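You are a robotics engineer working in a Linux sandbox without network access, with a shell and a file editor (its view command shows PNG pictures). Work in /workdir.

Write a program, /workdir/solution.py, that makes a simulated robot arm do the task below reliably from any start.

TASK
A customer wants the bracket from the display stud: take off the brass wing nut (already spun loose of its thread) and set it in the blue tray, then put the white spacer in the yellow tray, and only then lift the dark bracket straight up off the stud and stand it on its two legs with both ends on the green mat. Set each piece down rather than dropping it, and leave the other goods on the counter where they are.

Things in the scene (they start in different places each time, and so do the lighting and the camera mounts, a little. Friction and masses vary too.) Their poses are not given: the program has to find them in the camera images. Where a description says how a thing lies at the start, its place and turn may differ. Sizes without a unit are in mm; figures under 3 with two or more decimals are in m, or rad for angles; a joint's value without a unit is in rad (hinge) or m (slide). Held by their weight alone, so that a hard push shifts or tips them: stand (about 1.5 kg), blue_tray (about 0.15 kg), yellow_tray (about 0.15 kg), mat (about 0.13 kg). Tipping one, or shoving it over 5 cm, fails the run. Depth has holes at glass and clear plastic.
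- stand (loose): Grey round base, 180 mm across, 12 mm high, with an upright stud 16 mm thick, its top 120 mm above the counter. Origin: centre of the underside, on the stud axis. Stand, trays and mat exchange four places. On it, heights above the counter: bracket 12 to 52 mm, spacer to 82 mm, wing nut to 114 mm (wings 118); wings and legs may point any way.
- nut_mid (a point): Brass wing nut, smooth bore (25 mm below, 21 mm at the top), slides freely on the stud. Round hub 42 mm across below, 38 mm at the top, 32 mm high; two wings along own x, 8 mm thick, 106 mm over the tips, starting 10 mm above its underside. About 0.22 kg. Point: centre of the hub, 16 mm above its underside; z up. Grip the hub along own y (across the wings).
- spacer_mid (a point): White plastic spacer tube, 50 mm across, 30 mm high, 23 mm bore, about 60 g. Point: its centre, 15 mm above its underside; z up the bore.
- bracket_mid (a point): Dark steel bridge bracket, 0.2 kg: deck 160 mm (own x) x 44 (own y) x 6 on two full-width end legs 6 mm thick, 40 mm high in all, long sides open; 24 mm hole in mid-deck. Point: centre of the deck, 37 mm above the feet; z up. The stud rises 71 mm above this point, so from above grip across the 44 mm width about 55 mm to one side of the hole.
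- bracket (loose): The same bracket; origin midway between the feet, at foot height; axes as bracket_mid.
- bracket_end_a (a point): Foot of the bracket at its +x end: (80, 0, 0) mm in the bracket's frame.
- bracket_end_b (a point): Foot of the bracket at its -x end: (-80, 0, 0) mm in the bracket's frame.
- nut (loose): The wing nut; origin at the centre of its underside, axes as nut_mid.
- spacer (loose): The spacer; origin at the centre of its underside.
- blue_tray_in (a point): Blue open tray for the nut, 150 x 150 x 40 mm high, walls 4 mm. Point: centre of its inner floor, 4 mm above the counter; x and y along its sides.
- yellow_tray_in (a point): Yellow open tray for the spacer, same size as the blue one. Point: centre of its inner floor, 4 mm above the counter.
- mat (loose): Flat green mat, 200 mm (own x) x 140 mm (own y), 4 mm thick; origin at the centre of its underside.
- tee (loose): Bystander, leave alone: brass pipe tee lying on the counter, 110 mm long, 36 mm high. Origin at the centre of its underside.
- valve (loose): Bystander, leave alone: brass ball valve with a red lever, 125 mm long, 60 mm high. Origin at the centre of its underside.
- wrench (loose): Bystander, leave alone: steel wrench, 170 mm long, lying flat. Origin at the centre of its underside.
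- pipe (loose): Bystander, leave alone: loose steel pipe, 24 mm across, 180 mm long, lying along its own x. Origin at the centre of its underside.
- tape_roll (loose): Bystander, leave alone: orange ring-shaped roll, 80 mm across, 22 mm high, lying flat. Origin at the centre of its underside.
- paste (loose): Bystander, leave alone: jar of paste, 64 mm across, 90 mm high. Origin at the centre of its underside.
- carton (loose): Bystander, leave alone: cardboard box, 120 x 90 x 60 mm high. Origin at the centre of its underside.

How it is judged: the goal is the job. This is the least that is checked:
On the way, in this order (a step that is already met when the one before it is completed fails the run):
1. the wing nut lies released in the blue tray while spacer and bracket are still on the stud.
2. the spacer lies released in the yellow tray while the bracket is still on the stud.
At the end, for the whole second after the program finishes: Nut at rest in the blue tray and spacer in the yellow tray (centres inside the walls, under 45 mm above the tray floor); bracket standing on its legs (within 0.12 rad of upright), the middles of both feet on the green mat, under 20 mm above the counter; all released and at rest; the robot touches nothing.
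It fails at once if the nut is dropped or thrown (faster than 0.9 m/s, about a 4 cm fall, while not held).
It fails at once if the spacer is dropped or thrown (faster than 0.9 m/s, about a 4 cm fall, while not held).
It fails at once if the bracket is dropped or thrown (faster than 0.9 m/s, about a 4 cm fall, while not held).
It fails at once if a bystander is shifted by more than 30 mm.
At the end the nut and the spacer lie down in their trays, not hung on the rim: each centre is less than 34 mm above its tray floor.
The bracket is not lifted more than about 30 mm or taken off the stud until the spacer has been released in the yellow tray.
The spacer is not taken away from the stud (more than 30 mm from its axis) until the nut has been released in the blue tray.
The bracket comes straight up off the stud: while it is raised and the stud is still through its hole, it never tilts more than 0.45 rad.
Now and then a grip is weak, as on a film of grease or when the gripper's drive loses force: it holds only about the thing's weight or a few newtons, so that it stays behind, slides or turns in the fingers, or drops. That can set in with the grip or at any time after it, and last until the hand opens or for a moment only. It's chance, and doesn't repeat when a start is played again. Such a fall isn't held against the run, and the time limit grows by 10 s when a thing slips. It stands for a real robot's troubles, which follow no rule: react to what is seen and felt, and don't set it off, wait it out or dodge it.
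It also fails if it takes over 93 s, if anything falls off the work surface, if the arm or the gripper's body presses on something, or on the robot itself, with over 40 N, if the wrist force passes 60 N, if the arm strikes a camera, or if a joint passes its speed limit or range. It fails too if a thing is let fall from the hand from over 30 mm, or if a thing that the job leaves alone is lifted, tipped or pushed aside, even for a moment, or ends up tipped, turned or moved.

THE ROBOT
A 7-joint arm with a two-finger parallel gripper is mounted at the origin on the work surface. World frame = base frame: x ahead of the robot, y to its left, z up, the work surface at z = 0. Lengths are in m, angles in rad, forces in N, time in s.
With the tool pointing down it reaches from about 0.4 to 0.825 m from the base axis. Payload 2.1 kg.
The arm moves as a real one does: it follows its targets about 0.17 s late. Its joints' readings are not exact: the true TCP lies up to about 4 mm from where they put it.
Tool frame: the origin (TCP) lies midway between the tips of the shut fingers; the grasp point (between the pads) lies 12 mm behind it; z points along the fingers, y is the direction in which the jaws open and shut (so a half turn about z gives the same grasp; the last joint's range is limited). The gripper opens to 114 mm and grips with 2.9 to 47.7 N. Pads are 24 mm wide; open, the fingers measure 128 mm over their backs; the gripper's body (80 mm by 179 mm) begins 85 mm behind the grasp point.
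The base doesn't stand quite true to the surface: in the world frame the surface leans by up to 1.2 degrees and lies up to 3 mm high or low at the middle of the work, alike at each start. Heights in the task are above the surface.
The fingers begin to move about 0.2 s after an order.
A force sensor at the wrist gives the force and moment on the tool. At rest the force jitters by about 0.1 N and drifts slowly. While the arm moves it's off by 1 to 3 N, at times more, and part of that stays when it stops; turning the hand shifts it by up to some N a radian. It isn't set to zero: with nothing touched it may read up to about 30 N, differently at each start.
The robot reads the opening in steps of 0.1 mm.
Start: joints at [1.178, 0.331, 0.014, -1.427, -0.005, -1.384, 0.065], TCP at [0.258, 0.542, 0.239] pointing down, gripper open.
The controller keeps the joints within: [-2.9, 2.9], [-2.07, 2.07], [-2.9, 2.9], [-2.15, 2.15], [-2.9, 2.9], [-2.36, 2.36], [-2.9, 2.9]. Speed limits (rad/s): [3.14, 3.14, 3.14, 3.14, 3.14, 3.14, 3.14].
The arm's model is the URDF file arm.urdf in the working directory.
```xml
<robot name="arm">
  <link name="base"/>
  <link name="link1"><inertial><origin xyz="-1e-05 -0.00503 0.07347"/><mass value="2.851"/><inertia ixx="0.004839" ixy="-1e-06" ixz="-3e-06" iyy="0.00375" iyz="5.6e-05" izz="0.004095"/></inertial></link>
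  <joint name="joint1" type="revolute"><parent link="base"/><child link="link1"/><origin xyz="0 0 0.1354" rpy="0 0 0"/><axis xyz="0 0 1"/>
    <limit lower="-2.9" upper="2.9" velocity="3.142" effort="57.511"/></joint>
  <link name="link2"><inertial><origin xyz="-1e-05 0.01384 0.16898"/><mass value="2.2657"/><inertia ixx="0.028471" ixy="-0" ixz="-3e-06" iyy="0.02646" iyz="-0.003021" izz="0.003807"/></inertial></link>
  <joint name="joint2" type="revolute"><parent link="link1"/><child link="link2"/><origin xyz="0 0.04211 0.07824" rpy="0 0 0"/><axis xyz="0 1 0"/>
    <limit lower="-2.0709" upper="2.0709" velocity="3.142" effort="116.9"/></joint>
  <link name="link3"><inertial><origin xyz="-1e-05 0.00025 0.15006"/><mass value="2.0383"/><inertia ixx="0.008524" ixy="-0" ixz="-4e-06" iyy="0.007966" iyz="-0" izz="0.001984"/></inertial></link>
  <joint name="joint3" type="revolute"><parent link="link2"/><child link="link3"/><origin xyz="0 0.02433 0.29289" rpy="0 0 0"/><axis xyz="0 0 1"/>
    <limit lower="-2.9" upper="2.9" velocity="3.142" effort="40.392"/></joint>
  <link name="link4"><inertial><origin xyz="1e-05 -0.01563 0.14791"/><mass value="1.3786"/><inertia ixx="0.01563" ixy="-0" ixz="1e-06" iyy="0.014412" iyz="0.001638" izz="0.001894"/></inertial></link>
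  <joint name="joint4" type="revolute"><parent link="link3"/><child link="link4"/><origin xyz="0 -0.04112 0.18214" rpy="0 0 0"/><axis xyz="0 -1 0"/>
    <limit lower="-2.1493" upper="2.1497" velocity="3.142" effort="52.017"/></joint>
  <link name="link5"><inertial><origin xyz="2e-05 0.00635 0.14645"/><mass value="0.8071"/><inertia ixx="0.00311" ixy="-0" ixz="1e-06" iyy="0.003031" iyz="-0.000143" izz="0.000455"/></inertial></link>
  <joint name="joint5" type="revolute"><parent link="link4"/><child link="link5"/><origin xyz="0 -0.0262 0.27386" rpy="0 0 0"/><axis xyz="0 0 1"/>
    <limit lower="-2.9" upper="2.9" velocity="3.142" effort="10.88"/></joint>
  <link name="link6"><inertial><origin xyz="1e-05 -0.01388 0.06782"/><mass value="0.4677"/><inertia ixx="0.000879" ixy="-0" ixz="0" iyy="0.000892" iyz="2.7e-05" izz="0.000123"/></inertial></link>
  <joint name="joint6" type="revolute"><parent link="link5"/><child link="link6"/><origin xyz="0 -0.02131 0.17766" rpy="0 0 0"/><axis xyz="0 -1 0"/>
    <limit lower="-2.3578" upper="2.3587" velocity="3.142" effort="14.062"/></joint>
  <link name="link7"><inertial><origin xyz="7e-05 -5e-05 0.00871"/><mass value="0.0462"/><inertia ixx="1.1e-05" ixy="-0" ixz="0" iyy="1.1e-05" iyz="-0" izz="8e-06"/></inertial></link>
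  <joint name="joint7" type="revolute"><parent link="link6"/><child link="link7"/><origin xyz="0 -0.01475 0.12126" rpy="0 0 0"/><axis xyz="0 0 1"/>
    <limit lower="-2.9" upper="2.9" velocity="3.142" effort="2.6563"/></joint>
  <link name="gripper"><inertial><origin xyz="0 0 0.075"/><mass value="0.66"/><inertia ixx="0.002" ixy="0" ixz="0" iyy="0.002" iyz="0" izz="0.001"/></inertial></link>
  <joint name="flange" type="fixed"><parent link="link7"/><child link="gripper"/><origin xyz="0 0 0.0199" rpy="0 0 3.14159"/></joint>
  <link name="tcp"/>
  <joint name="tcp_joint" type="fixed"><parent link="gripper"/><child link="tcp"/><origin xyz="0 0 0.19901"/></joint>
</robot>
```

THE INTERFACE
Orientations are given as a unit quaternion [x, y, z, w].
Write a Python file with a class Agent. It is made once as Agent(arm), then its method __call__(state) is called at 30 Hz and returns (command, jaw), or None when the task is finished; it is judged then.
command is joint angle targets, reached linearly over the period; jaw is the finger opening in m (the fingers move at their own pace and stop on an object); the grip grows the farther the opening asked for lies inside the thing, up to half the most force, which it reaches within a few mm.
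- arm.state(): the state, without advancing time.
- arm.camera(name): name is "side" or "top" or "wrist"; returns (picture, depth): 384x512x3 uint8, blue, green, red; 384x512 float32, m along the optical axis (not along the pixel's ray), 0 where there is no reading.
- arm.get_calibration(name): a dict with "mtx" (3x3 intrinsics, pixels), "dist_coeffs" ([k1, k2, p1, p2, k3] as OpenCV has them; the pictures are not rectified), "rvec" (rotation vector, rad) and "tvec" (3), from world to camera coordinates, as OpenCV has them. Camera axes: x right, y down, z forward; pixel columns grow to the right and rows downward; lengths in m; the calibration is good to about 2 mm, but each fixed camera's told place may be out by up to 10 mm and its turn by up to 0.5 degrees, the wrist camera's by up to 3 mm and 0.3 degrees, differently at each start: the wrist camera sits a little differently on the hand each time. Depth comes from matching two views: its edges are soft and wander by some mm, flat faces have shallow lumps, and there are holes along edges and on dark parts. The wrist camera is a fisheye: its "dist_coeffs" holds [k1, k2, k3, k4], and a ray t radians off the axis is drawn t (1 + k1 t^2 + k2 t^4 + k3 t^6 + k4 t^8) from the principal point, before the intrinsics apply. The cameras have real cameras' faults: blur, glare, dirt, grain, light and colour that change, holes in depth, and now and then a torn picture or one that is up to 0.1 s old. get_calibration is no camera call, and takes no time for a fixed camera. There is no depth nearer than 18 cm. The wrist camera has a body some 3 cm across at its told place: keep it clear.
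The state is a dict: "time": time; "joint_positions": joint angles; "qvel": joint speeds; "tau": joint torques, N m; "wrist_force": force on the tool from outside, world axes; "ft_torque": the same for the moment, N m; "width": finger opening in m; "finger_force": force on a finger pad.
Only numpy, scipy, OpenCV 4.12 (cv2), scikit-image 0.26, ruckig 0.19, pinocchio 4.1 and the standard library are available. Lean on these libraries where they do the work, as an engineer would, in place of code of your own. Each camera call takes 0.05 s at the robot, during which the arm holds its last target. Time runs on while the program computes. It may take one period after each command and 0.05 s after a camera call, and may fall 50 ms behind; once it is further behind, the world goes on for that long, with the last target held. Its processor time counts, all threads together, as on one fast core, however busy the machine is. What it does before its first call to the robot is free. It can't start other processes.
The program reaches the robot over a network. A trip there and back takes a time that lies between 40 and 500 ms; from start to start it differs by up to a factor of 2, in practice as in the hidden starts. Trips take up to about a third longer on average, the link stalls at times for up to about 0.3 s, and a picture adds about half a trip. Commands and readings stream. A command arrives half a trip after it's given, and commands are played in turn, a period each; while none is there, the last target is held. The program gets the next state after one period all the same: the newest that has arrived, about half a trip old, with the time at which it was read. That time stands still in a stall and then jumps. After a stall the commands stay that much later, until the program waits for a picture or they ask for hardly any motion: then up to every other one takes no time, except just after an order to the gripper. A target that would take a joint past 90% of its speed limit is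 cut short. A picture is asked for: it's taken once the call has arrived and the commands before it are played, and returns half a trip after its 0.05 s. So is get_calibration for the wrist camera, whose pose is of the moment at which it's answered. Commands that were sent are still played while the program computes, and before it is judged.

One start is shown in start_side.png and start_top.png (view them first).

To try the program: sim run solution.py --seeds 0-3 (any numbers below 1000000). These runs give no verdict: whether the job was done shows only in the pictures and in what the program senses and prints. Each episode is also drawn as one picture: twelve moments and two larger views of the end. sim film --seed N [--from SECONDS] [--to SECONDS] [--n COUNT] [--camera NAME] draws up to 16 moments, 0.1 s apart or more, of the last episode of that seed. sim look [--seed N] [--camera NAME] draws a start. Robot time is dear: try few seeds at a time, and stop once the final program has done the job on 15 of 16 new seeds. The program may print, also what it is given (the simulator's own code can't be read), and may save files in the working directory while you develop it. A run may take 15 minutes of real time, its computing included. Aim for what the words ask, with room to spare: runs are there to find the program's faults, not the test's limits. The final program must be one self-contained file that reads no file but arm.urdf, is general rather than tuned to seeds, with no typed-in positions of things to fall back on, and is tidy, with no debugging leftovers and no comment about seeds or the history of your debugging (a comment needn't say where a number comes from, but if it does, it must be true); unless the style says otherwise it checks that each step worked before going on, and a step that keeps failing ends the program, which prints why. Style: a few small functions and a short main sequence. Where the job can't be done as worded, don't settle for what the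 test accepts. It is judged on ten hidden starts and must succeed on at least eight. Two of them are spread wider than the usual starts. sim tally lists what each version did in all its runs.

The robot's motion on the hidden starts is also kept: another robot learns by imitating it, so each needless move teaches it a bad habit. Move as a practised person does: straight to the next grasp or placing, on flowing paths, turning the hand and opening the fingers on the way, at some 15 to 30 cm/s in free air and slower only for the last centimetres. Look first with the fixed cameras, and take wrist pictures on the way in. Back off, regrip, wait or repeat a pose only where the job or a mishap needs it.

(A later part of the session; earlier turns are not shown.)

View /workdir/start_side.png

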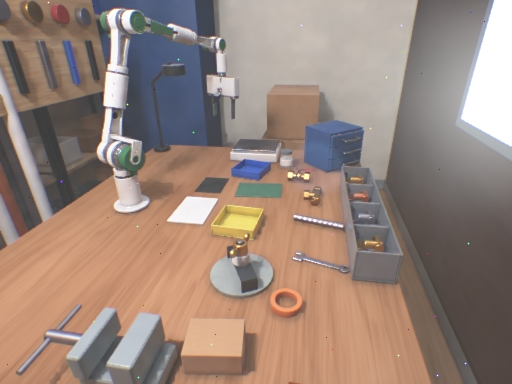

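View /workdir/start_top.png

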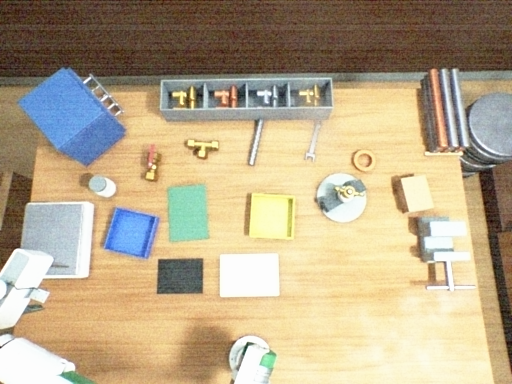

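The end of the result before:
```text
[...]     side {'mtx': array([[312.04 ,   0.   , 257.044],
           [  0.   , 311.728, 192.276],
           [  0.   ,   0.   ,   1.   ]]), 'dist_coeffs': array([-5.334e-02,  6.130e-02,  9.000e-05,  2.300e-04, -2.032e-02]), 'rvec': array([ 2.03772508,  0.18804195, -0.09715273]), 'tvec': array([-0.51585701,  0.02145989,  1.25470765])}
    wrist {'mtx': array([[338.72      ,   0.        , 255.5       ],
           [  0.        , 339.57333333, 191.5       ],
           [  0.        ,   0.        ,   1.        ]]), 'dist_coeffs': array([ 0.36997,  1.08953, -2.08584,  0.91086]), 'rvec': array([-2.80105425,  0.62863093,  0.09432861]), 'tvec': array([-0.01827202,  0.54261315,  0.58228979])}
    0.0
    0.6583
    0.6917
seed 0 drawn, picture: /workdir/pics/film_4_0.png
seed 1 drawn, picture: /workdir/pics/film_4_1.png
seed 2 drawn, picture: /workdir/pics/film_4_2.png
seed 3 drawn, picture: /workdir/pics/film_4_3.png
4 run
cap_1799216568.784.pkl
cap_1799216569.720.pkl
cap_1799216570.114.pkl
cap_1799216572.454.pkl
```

```bash
cd /workdir; cat > v.py <<'E'
import pickle,glob,cv2,numpy as np
rows=[]
for f in sorted(glob.glob('data/cap_*')):
    D=pickle.load(open(f,'rb')); r=[]
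    for c in ['top','wrist']:
        im,d,k,st=D[c][0]
        R=cv2.Rodrigues(k['rvec'])[0]; print(c,-R.T@k['tvec'],(d>0).mean())
        lo,hi=(0.95,1.35) if c=='top' else (0.2,0.6)
        dv=cv2.applyColorMap((np.clip((d-lo)/(hi-lo),0,1)*255).astype('u1'),cv2.COLORMAP_TURBO); dv[d==0]=0
        r+= [im,dv]
    rows.append(np.hstack(r))
cv2.imwrite('m.png',np.vstack(rows))
import pinocchio as pin
m=pin.buildModelFromUrdf('arm.urdf');dd=m.createData()
pin.framesForwardKinematics(m,dd,st['joint_positions']);T=dd.oMf[m.getFrameId('tcp')].homogeneous
C=np.eye(4);C[:3,:3]=R;C[:3,3]=k['tvec']
np.set_printoptions(precision=4,suppress=True)
print(T);print(np.linalg.inv(T)@np.linalg.inv(C))
k=D['side'][0][2];R=cv2.Rodrigues(k['rvec'])[0]; print(c,-R.T@k['tvec'])
E
python3 v.py
```

View /workdir/m.png

```text
top [ 0.32417092 -0.02167882  1.23665578] 0.8952687581380209
wrist [0.30975669 0.60705811 0.41152829] 0.8463999430338541
top [ 0.29669546 -0.02009719  1.22675359] 0.9103902180989584
wrist [0.30975697 0.60706046 0.41153064] 0.7421671549479166
top [ 0.31160669 -0.00512944  1.23668309] 0.8680623372395834
wrist [0.30975335 0.60705885 0.41152115] 0.8744913736979166
top [ 0.31919352 -0.0320441   1.20883558] 0.8885345458984375
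wrist [0.30975868 0.607057   0.41152774] 0.8813374837239584
[[ 0.428   0.9038 -0.0069  0.2549]
 [ 0.9038 -0.428  -0.0025  0.5427]
 [-0.0052 -0.0052 -1.      0.2339]
 [ 0.      0.      0.      1.    ]]
[[ 0.0001 -0.9633 -0.2686  0.0807]
 [ 1.     -0.0001  0.0005  0.0211]
 [-0.0005 -0.2686  0.9633 -0.1782]
 [ 0.      0.      0.      1.    ]]
wrist [ 0.7151 -1.0278  0.5958]
```

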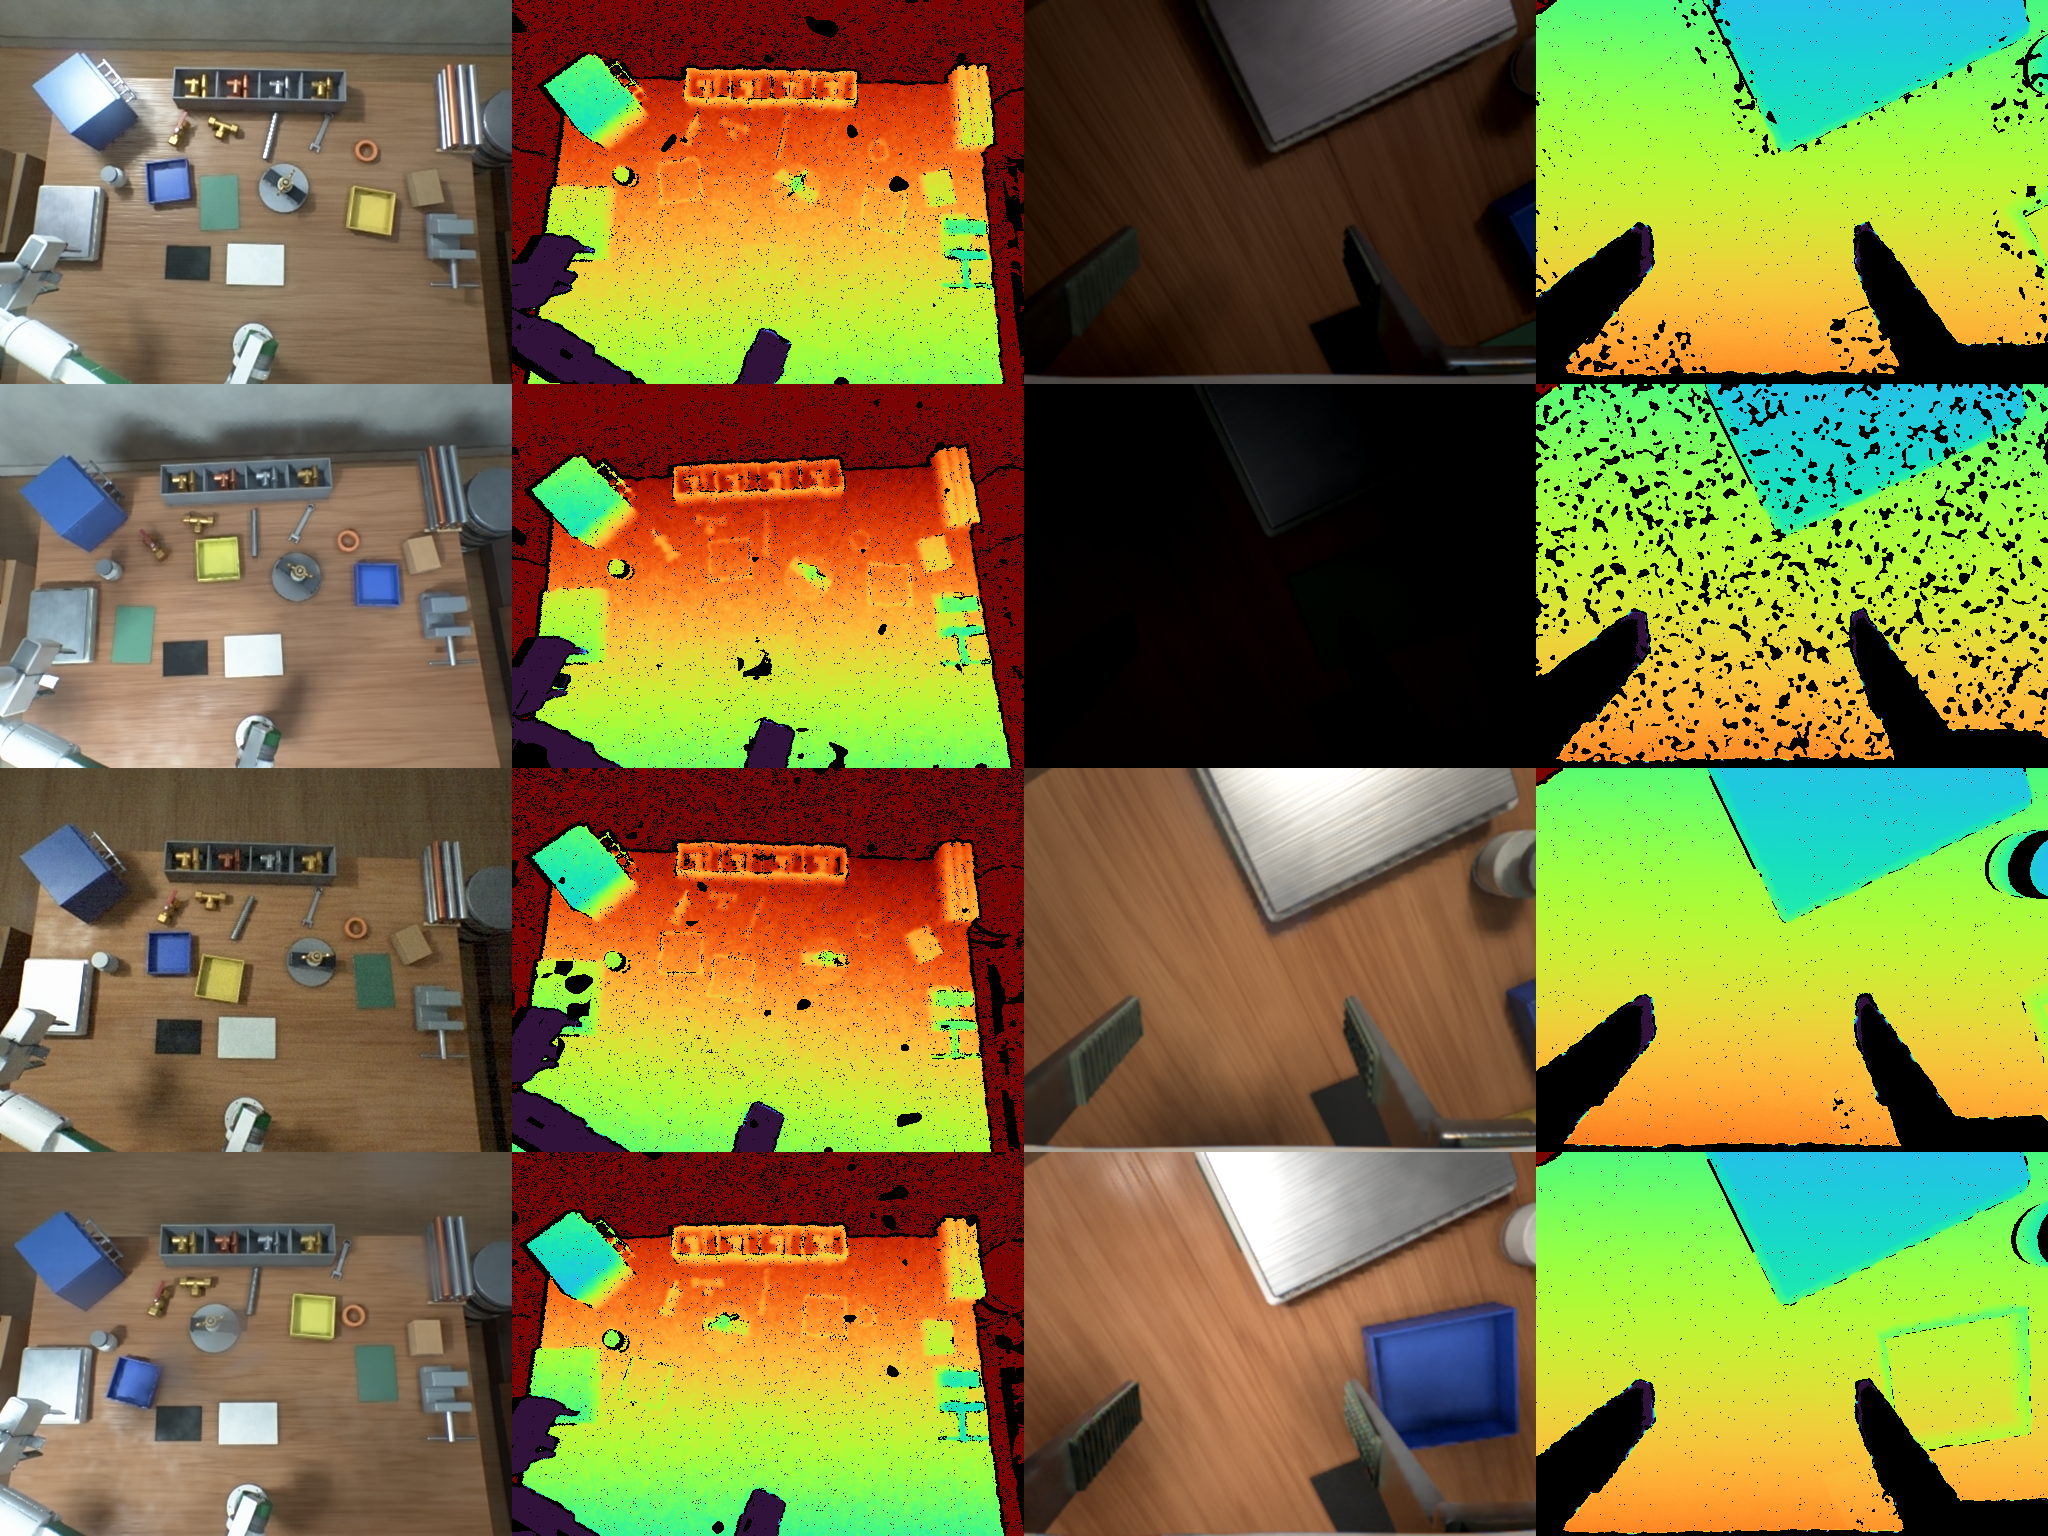

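```bash
cd /workdir; cat > v2.py <<'E'
import pickle,glob,cv2,numpy as np,time
np.set_printoptions(precision=4,suppress=True)
def cloud(d,k):
    v,u=np.mgrid[:384,:512]; px=np.dstack([u,v]).reshape(-1,1,2).astype('f4')
    n=(cv2.fisheye if len(k['dist_coeffs'])==4 else cv2).undistortPoints(px,k['mtx'],k['dist_coeffs']).reshape(384,512,2)
    R=cv2.Rodrigues(k['rvec'])[0]
    return (np.dstack([n,np.ones((384,512))])*d[...,None]-k['tvec'])@R
rows=[]
for f in sorted(glob.glob('data/cap_*')):
    D=pickle.load(open(f,'rb')); r=[]
    for c in ['top','side','wrist']:
        im,d,k,st=D[c][0]; P=cloud(d,k)
        m=(d>0)&(abs(P[...,2])<.04)&(P[...,0]>.1)&(P[...,0]<.85)&(abs(P[...,1])<.7)
        p=P[m]; s=np.ones(len(p),bool); A=np.c_[p[:,:2]-[.55,0],np.ones(len(p))]
        for t in [.015,.008,.005,.004]:
            w=np.linalg.lstsq(A[s],p[s,2],rcond=None)[0]; e=p[:,2]-A@w; s=abs(e)<t
        print(c,w,e[s].std(),s.mean())
        h=P[...,2]-(P[...,:2]-[.55,0])@w[:2]-w[2]
        dv=cv2.applyColorMap((np.clip((h+.01)/.13,0,1)*255).astype('u1'),cv2.COLORMAP_TURBO); dv[d==0]=0
        if c=='top': r+=[cv2.resize(x[120:270,90:430],None,fx=3,fy=3,interpolation=0) for x in (im,dv)]
    rows.append(np.hstack(r))
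cv2.imwrite('m.png',np.vstack(rows))
E
python3 v2.py
```

View /workdir/m.png

```text
top [0.0015 0.0022 0.0094] 0.002176233268571959 0.589337364282496
side [ 0.0043  0.0012 -0.004 ] 0.001832415801908026 0.7475921891225998
wrist [0.0041 0.001  0.0081] 0.0010321833936789903 0.9606181559809412
top [ 0.0015  0.0153 -0.0027] 0.0021953105509323343 0.568213460406769
side [-0.0017  0.0079 -0.003 ] 0.0018735949839061425 0.7243238689021821
wrist [0.0065 0.0007 0.0083] 0.0016044780318939826 0.9582536799847066
top [0.007  0.0093 0.0049] 0.0021782694960951693 0.590853066136914
side [0.0098 0.0111 0.0019] 0.0019145112495060944 0.7373664153756938
wrist [0.0086 0.0005 0.0062] 0.0010139826110368605 0.9593382871850222
top [0.0017 0.0097 0.0046] 0.002166324325842436 0.603081267047713
side [-0.0046  0.0129  0.004 ] 0.0018756928587399556 0.744557764826877
wrist [0.0056 0.001  0.0084] 0.0015412927103401687 0.9147326037580013
```

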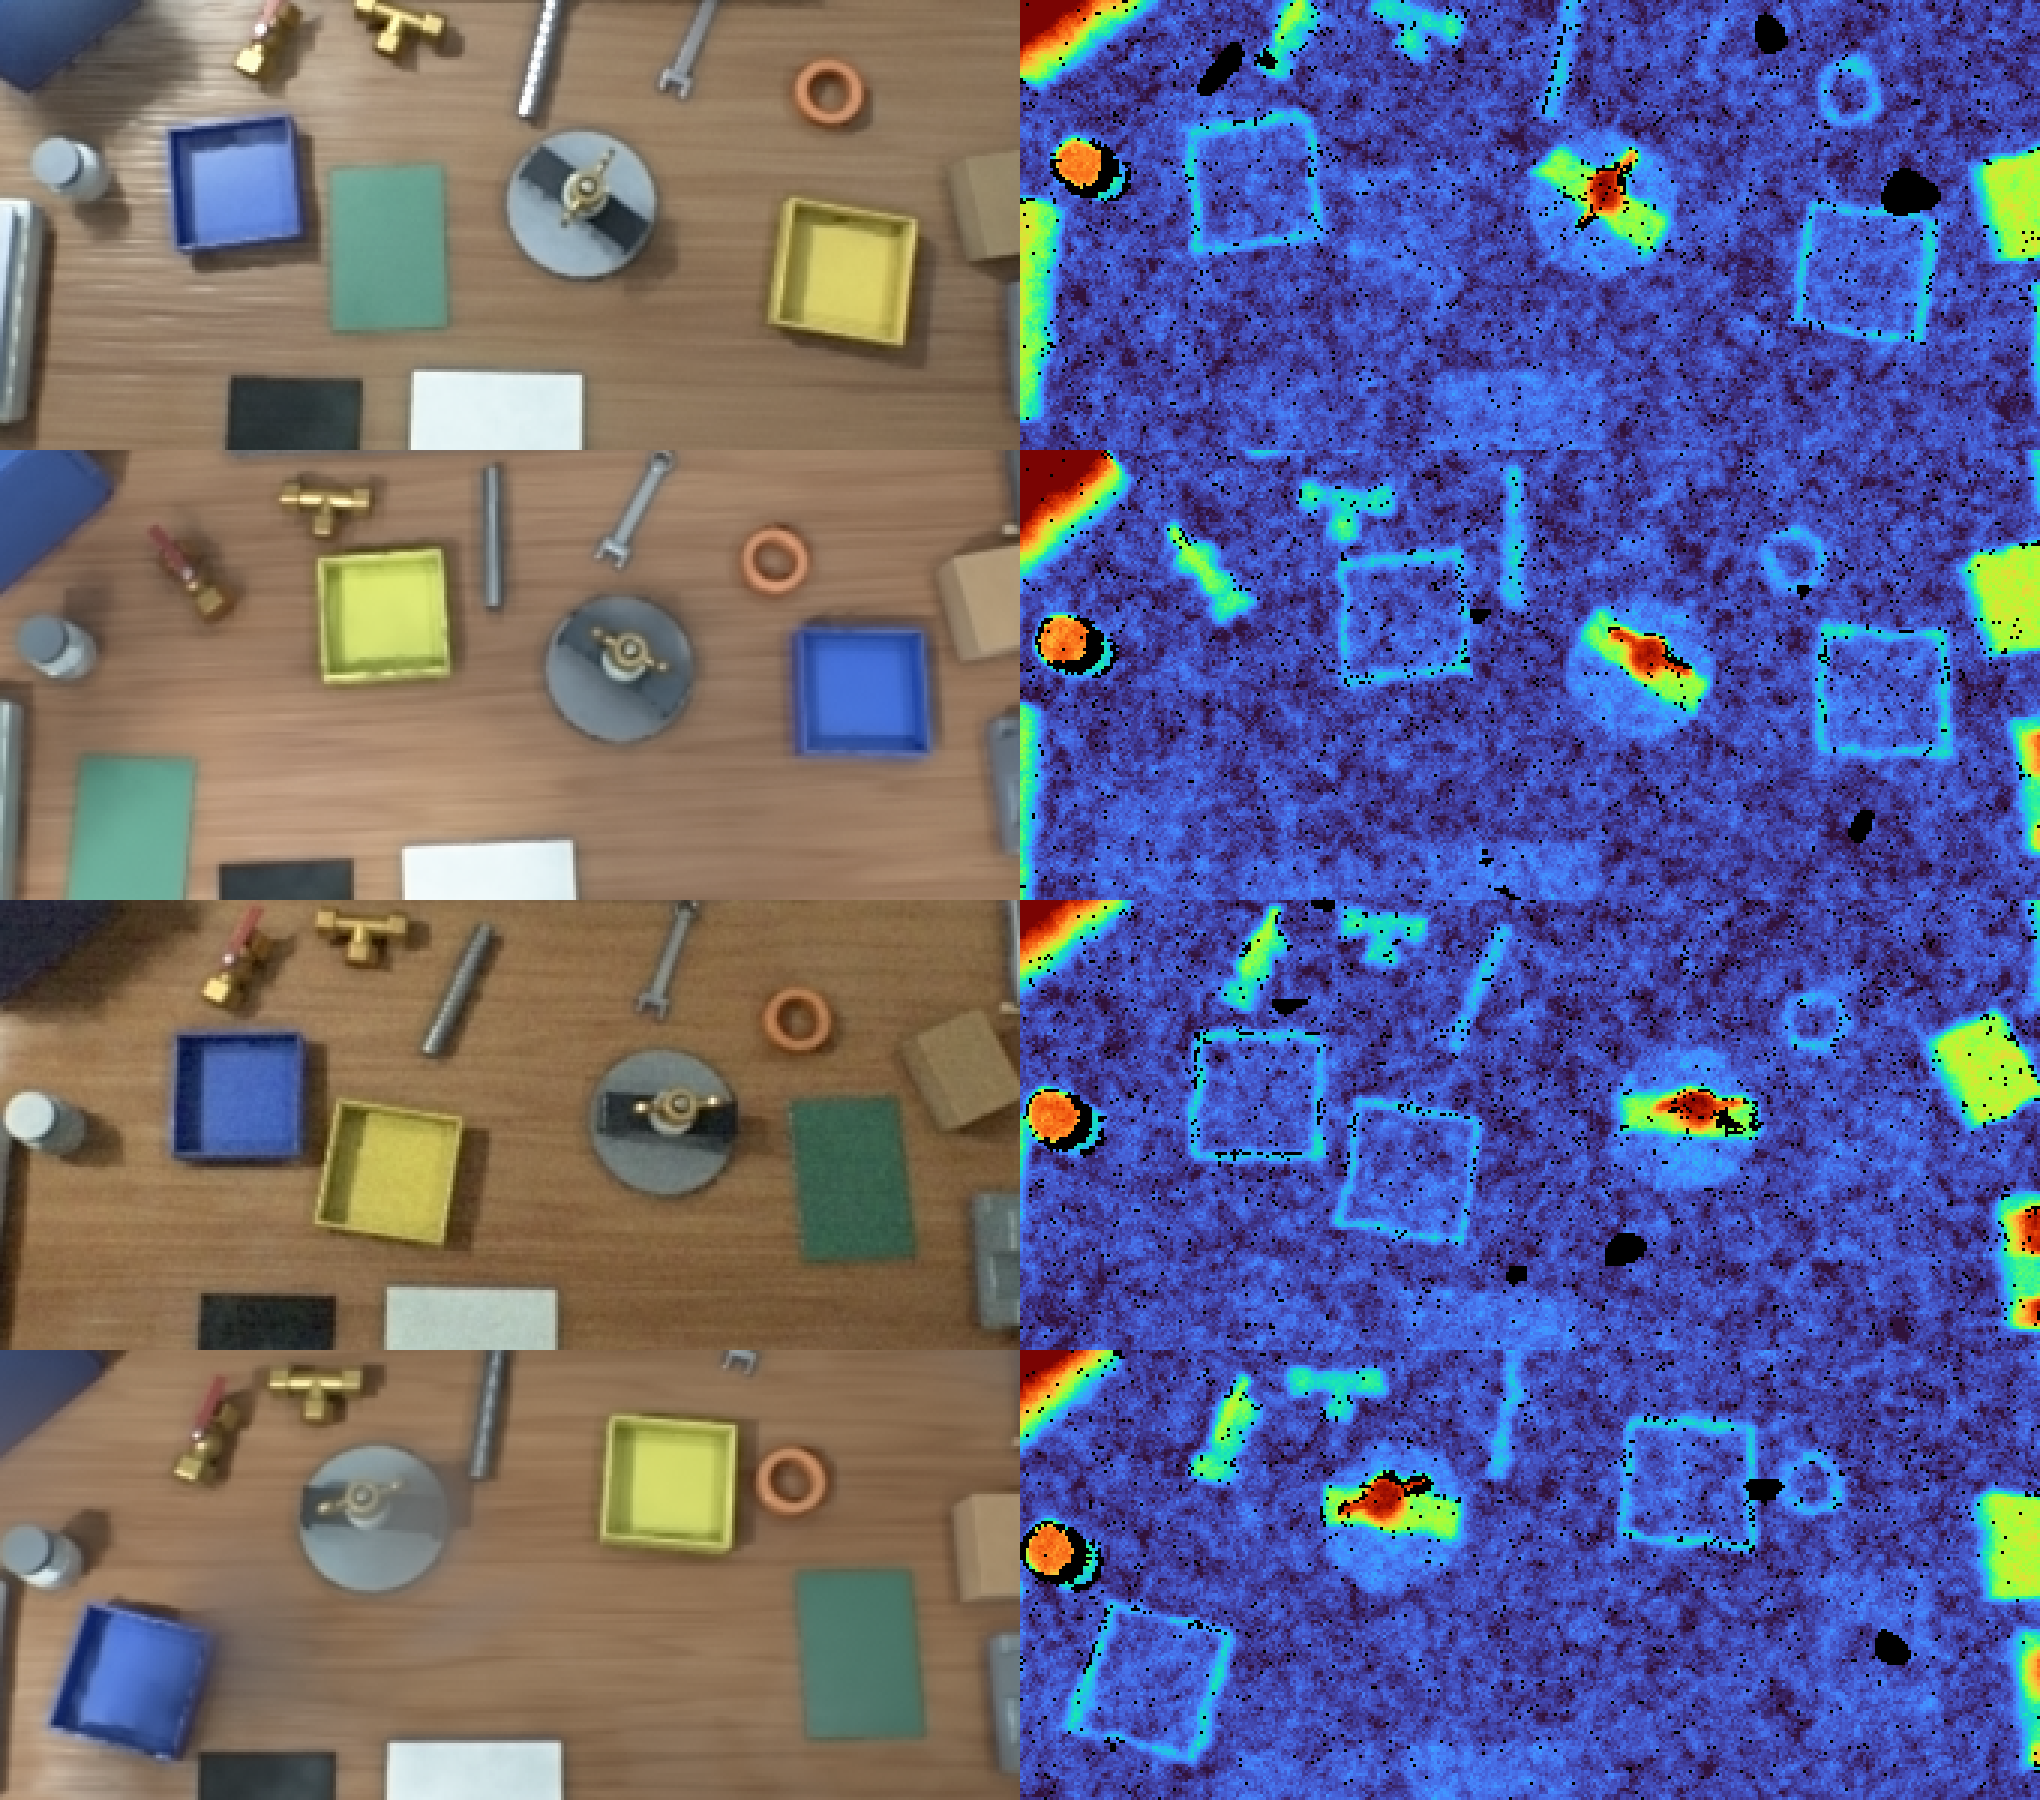

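```bash
cd /workdir; cat > base.py <<'E'
from collections import deque
import cv2
import numpy as np
import pinocchio as pin
from scipy.optimize import least_squares
from scipy.spatial.transform import Rotation
cv2.setNumThreads(1)
DT=1/30
CELL=0.004
LOW=np.array([0.2,-0.7]); SHAPE=(175,350)
_rays={}
def rays(cal):
    key=cal['mtx'].tobytes()
    if key not in _rays:
        px=np.mgrid[:384,:512][::-1].reshape(2,-1).T.astype('f4')[:,None].copy()
        lens=cv2.fisheye if len(cal['dist_coeffs'])==4 else cv2
        xy=lens.undistortPoints(px,cal['mtx'],cal['dist_coeffs']).reshape(384,512,2)
        _rays[key]=np.dstack([xy,np.ones((384,512),'f4')])
    return _rays[key]
class View:
    def __init__(s,im,depth,cal):
        R=cv2.Rodrigues(cal['rvec'])[0]; s.eye=-R.T@cal['tvec']
        s.im=im; s.ray=rays(cal)@R.astype('f4')
        P=s.eye.astype('f4')+s.ray*depth[...,None]; s.P=P; s.ok=depth>0
        p=P[::4,::4][s.ok[::4,::4]]
        p=p[(abs(p[:,2])<.03)&(abs(p[:,0]-.5)<.35)&(abs(p[:,1])<.7)].astype(float)
        A=np.c_[p[:,:2],np.ones(len(p))]; keep=np.ones(len(p),bool)
        for t in (.012,.008,.005,.004,.003,.003):
            s.plane=np.linalg.lstsq(A[keep],p[keep,2],rcond=None)[0]; keep=abs(p[:,2]-A@s.plane)<t
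        s.pts=P[s.ok]; s.h=s.pts[:,2]-s.floor(s.pts)
    def floor(s,p): return p[...,:2]@s.plane[:2]+s.plane[2]
def grid(pts):
    ij=((pts[:,:2]-LOW)/CELL).astype(int); ij=ij[((ij>=0)&(ij<SHAPE)).all(1)]
    g=np.zeros(SHAPE,'f4'); g[ij[:,0],ij[:,1]]=1
    return cv2.morphologyEx(g,cv2.MORPH_CLOSE,np.ones((2,2)))
def ring(g,r0,r1):
    r=np.hypot(*np.mgrid[-30:31,-30:31])*CELL; k=((r>=r0)&(r<r1)).astype('f4')
    return cv2.filter2D(g,-1,k/k.sum())
def direction(p,c):
    z=(p[:,0]-c[0])+1j*(p[:,1]-c[1]); return np.angle((z**2).sum())/2
def find_stand(v):
    band=lambda a,b: grid(v.pts[(v.h>a)&(v.h<b)])
    sc=(ring(band(.095,.13),0,.024)+.1)*np.minimum(ring(band(.04,.062),.03,.08),.2)*ring(band(.006,.02),.03,.088)*(1-ring(band(.03,1),.095,.115))**4
    c=LOW+(np.array(np.unravel_index(sc.argmax(),SHAPE))+.5)*CELL
    r=np.linalg.norm(v.pts[:,:2]-c,axis=1)
    w=v.pts[(r<.06)&(v.h>.075)]; d=v.pts[(r<.09)&(v.h>.04)&(v.h<.06)]
    s2=sc.copy(); i,j=np.unravel_index(sc.argmax(),SHAPE); s2[max(0,i-20):i+20,max(0,j-20):j+20]=0
    return c,direction(w,w.mean(0)),direction(d,d.mean(0)),sc.max(),s2.max()
def find_flat(v,hue,sat,size,h):
    hsv=cv2.cvtColor(cv2.blur(v.im,(3,3)),cv2.COLOR_BGR2HSV)
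    m=cv2.inRange(hsv,(hue[0],sat,20),(hue[1],255,255))
    m=cv2.morphologyEx(m,cv2.MORPH_OPEN,np.ones((3,3)))
    best=(9,)
    for c in cv2.findContours(m,cv2.RETR_EXTERNAL,cv2.CHAIN_APPROX_NONE)[0]:
        if len(c)<60: continue
        r=v.ray[c[:,0,1],c[:,0,0]]
        n=np.r_[-v.plane[:2],1]; p=v.eye+r*((h+v.plane[2]-v.eye@n)/(r@n))[:,None]
        cen,(a,b),ang=cv2.minAreaRect(p[:,:2].astype('f4'))
        if a<b: a,b,ang=b,a,ang+90
        best=min(best,(abs(a-size[0])+abs(b-size[1]),cen,a,b,np.radians(ang)))
    return best,m
E
cat > v3.py <<'E'
import pickle,glob,time
from base import *
np.set_printoptions(precision=4,suppress=True)
rows=[]
for f in sorted(glob.glob('data/cap_*')):
    D=pickle.load(open(f,'rb')); r=[]
    for im,d,k,st in D['top']+D['side']:
        t=time.process_time();v=View(im,d,k); t1=time.process_time(); S=find_stand(v); print(S,t1-t,time.process_time()-t1)
        M=[]
        for a in [((100,125),90,(.15,.15),.03),((22,40),90,(.15,.15),.03),((55,92),40,(.2,.14),.004)]:
            b,m=find_flat(v,*a); print('   ',np.hstack(b)); M.append(m)
        r.append(np.dstack(M))
    rows.append(np.hstack(r))
cv2.imwrite('m.png',np.vstack(rows))
E
OMP_NUM_THREADS=1 python3 v3.py
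```

View /workdir/m.png

```text
(array([ 0.55 , -0.102]), np.float32(-0.49234962), np.float32(0.9725531), np.float32(0.1005035), np.float32(0.010175147)) 0.09937822900000004 0.09629505699999985
    [0.0036 0.5577 0.313  0.1533 0.1498 1.7175]
    [ 0.0254  0.4685 -0.4111  0.1659  0.1595  1.4099]
    [0.011  0.488  0.1275 0.195  0.1339 0.0494]
(array([ 0.55 , -0.102]), np.float32(-0.4601787), np.float32(0.97043735), np.float32(0.09351454), np.float32(0.009620014)) 0.054668253 0.07153154000000006
    [0.0037 0.558  0.3131 0.1534 0.1503 1.7174]
    [ 0.0264  0.4687 -0.4107  0.1664  0.16    1.416 ]
    [0.0059 0.4879 0.1294 0.1977 0.1364 0.0639]
(array([ 0.562, -0.098]), np.float32(-0.54713994), np.float32(0.8977401), np.float32(0.0743611), np.float32(0.0034428476)) 0.06989784999999982 0.06870339100000011
    [0.0578 0.5673 0.3086 0.1974 0.1396 1.7301]
    [ 0.1107  0.4799 -0.4335  0.1148  0.0745  2.9951]
    [9]
(array([ 0.542, -0.154]), np.float32(0.9447096), np.float32(0.93113625), np.float32(0.09629119), np.float32(0.0039672935)) 0.0606595259999998 0.06696814900000003
    [ 0.0127  0.4939 -0.441   0.1591  0.1536  1.4811]
    [0.0359 0.6111 0.1279 0.1714 0.1645 0.0418]
    [0.0083 0.3533 0.4401 0.1953 0.1364 3.0769]
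(array([ 0.542, -0.15 ]), np.float32(1.0043435), np.float32(0.9127044), np.float32(0.104949154), np.float32(0.0044149566)) 0.026414681999999967 0.0685642409999998
    [ 0.0133  0.494  -0.441   0.159   0.1543  1.479 ]
    [0.037  0.6115 0.1278 0.1711 0.1659 0.0303]
    [0.0052 0.3537 0.4398 0.1978 0.1369 3.0779]
(array([ 0.554, -0.17 ]), np.float32(1.0728316), np.float32(0.8644822), np.float32(0.087115385), np.float32(0.0039609866)) 0.029652922999999998 0.07208028200000038
    [ 0.0258  0.4973 -0.4622  0.1742  0.1484  1.5059]
    [0.0637 0.6192 0.1014 0.2106 0.1531 1.61  ]
    [0.0533 0.3701 0.4163 0.1795 0.1073 3.0933]
(array([ 0.562, -0.226]), np.float32(-1.53095), np.float32(1.5239944), np.float32(0.08551225), np.float32(0.0038642003)) 0.02973134299999991 0.06659022200000031
    [0.0045 0.5724 0.2852 0.1516 0.1471 1.5908]
    [0.0213 0.4838 0.1011 0.1612 0.1601 1.4454]
    [ 0.0185  0.4895 -0.4611  0.1907  0.1309  0.0538]
(array([ 0.558, -0.226]), np.float32(1.5140297), np.float32(1.5171856), np.float32(0.0969556), np.float32(0.00467933)) 0.0260671819999998 0.06838614200000004
    [0.004  0.5725 0.2854 0.1514 0.1474 1.5941]
    [0.022  0.484  0.1012 0.1629 0.1591 1.4508]
    [ 0.0201  0.4896 -0.4601  0.1891  0.1307  0.0597]
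(array([ 0.554, -0.222]), np.float32(-1.5140183), np.float32(1.4222585), np.float32(0.07313508), np.float32(0.003358171)) 0.027651532000000145 0.08079203600000007
    [0.0691 0.569  0.2786 0.2078 0.1387 1.6119]
    [0.0525 0.4696 0.1356 0.1799 0.1274 0.3252]
    [ 0.0216  0.4881 -0.4594  0.1887  0.1297  0.0535]
(array([0.618, 0.126]), np.float32(-1.2714953), np.float32(1.4387703), np.float32(0.11271838), np.float32(0.0036623005)) 0.032097916000000115 0.06384448799999998
    [0.0051 0.4205 0.3942 0.1538 0.1513 1.3205]
    [ 0.0344  0.6491 -0.2329  0.1689  0.1655  3.054 ]
    [ 0.0124  0.4445 -0.4548  0.1944  0.1332  0.0084]
(array([0.618, 0.126]), np.float32(-1.2526906), np.float32(1.4585285), np.float32(0.11178638), np.float32(0.003861499)) 0.023790742000000087 0.06658509900000009
    [0.0029 0.4205 0.3948 0.1526 0.1497 1.3165]
    [ 0.0339  0.6487 -0.2325  0.17    0.164   3.0478]
    [ 0.0128  0.4446 -0.4551  0.1941  0.1331  0.0054]
(array([0.602, 0.122]), np.float32(-1.2094321), np.float32(1.4573181), np.float32(0.021042392), np.float32(0.0024490166)) 0.022676099999999977 0.06886345000000027
    [0.0695 0.4032 0.3733 0.2176 0.1481 1.4644]
    [ 0.0084  0.6412 -0.2215  0.1566  0.1518  1.48  ]
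    [ 0.2957 -0.3302  0.5084  0.433   0.0773  2.1933]
```

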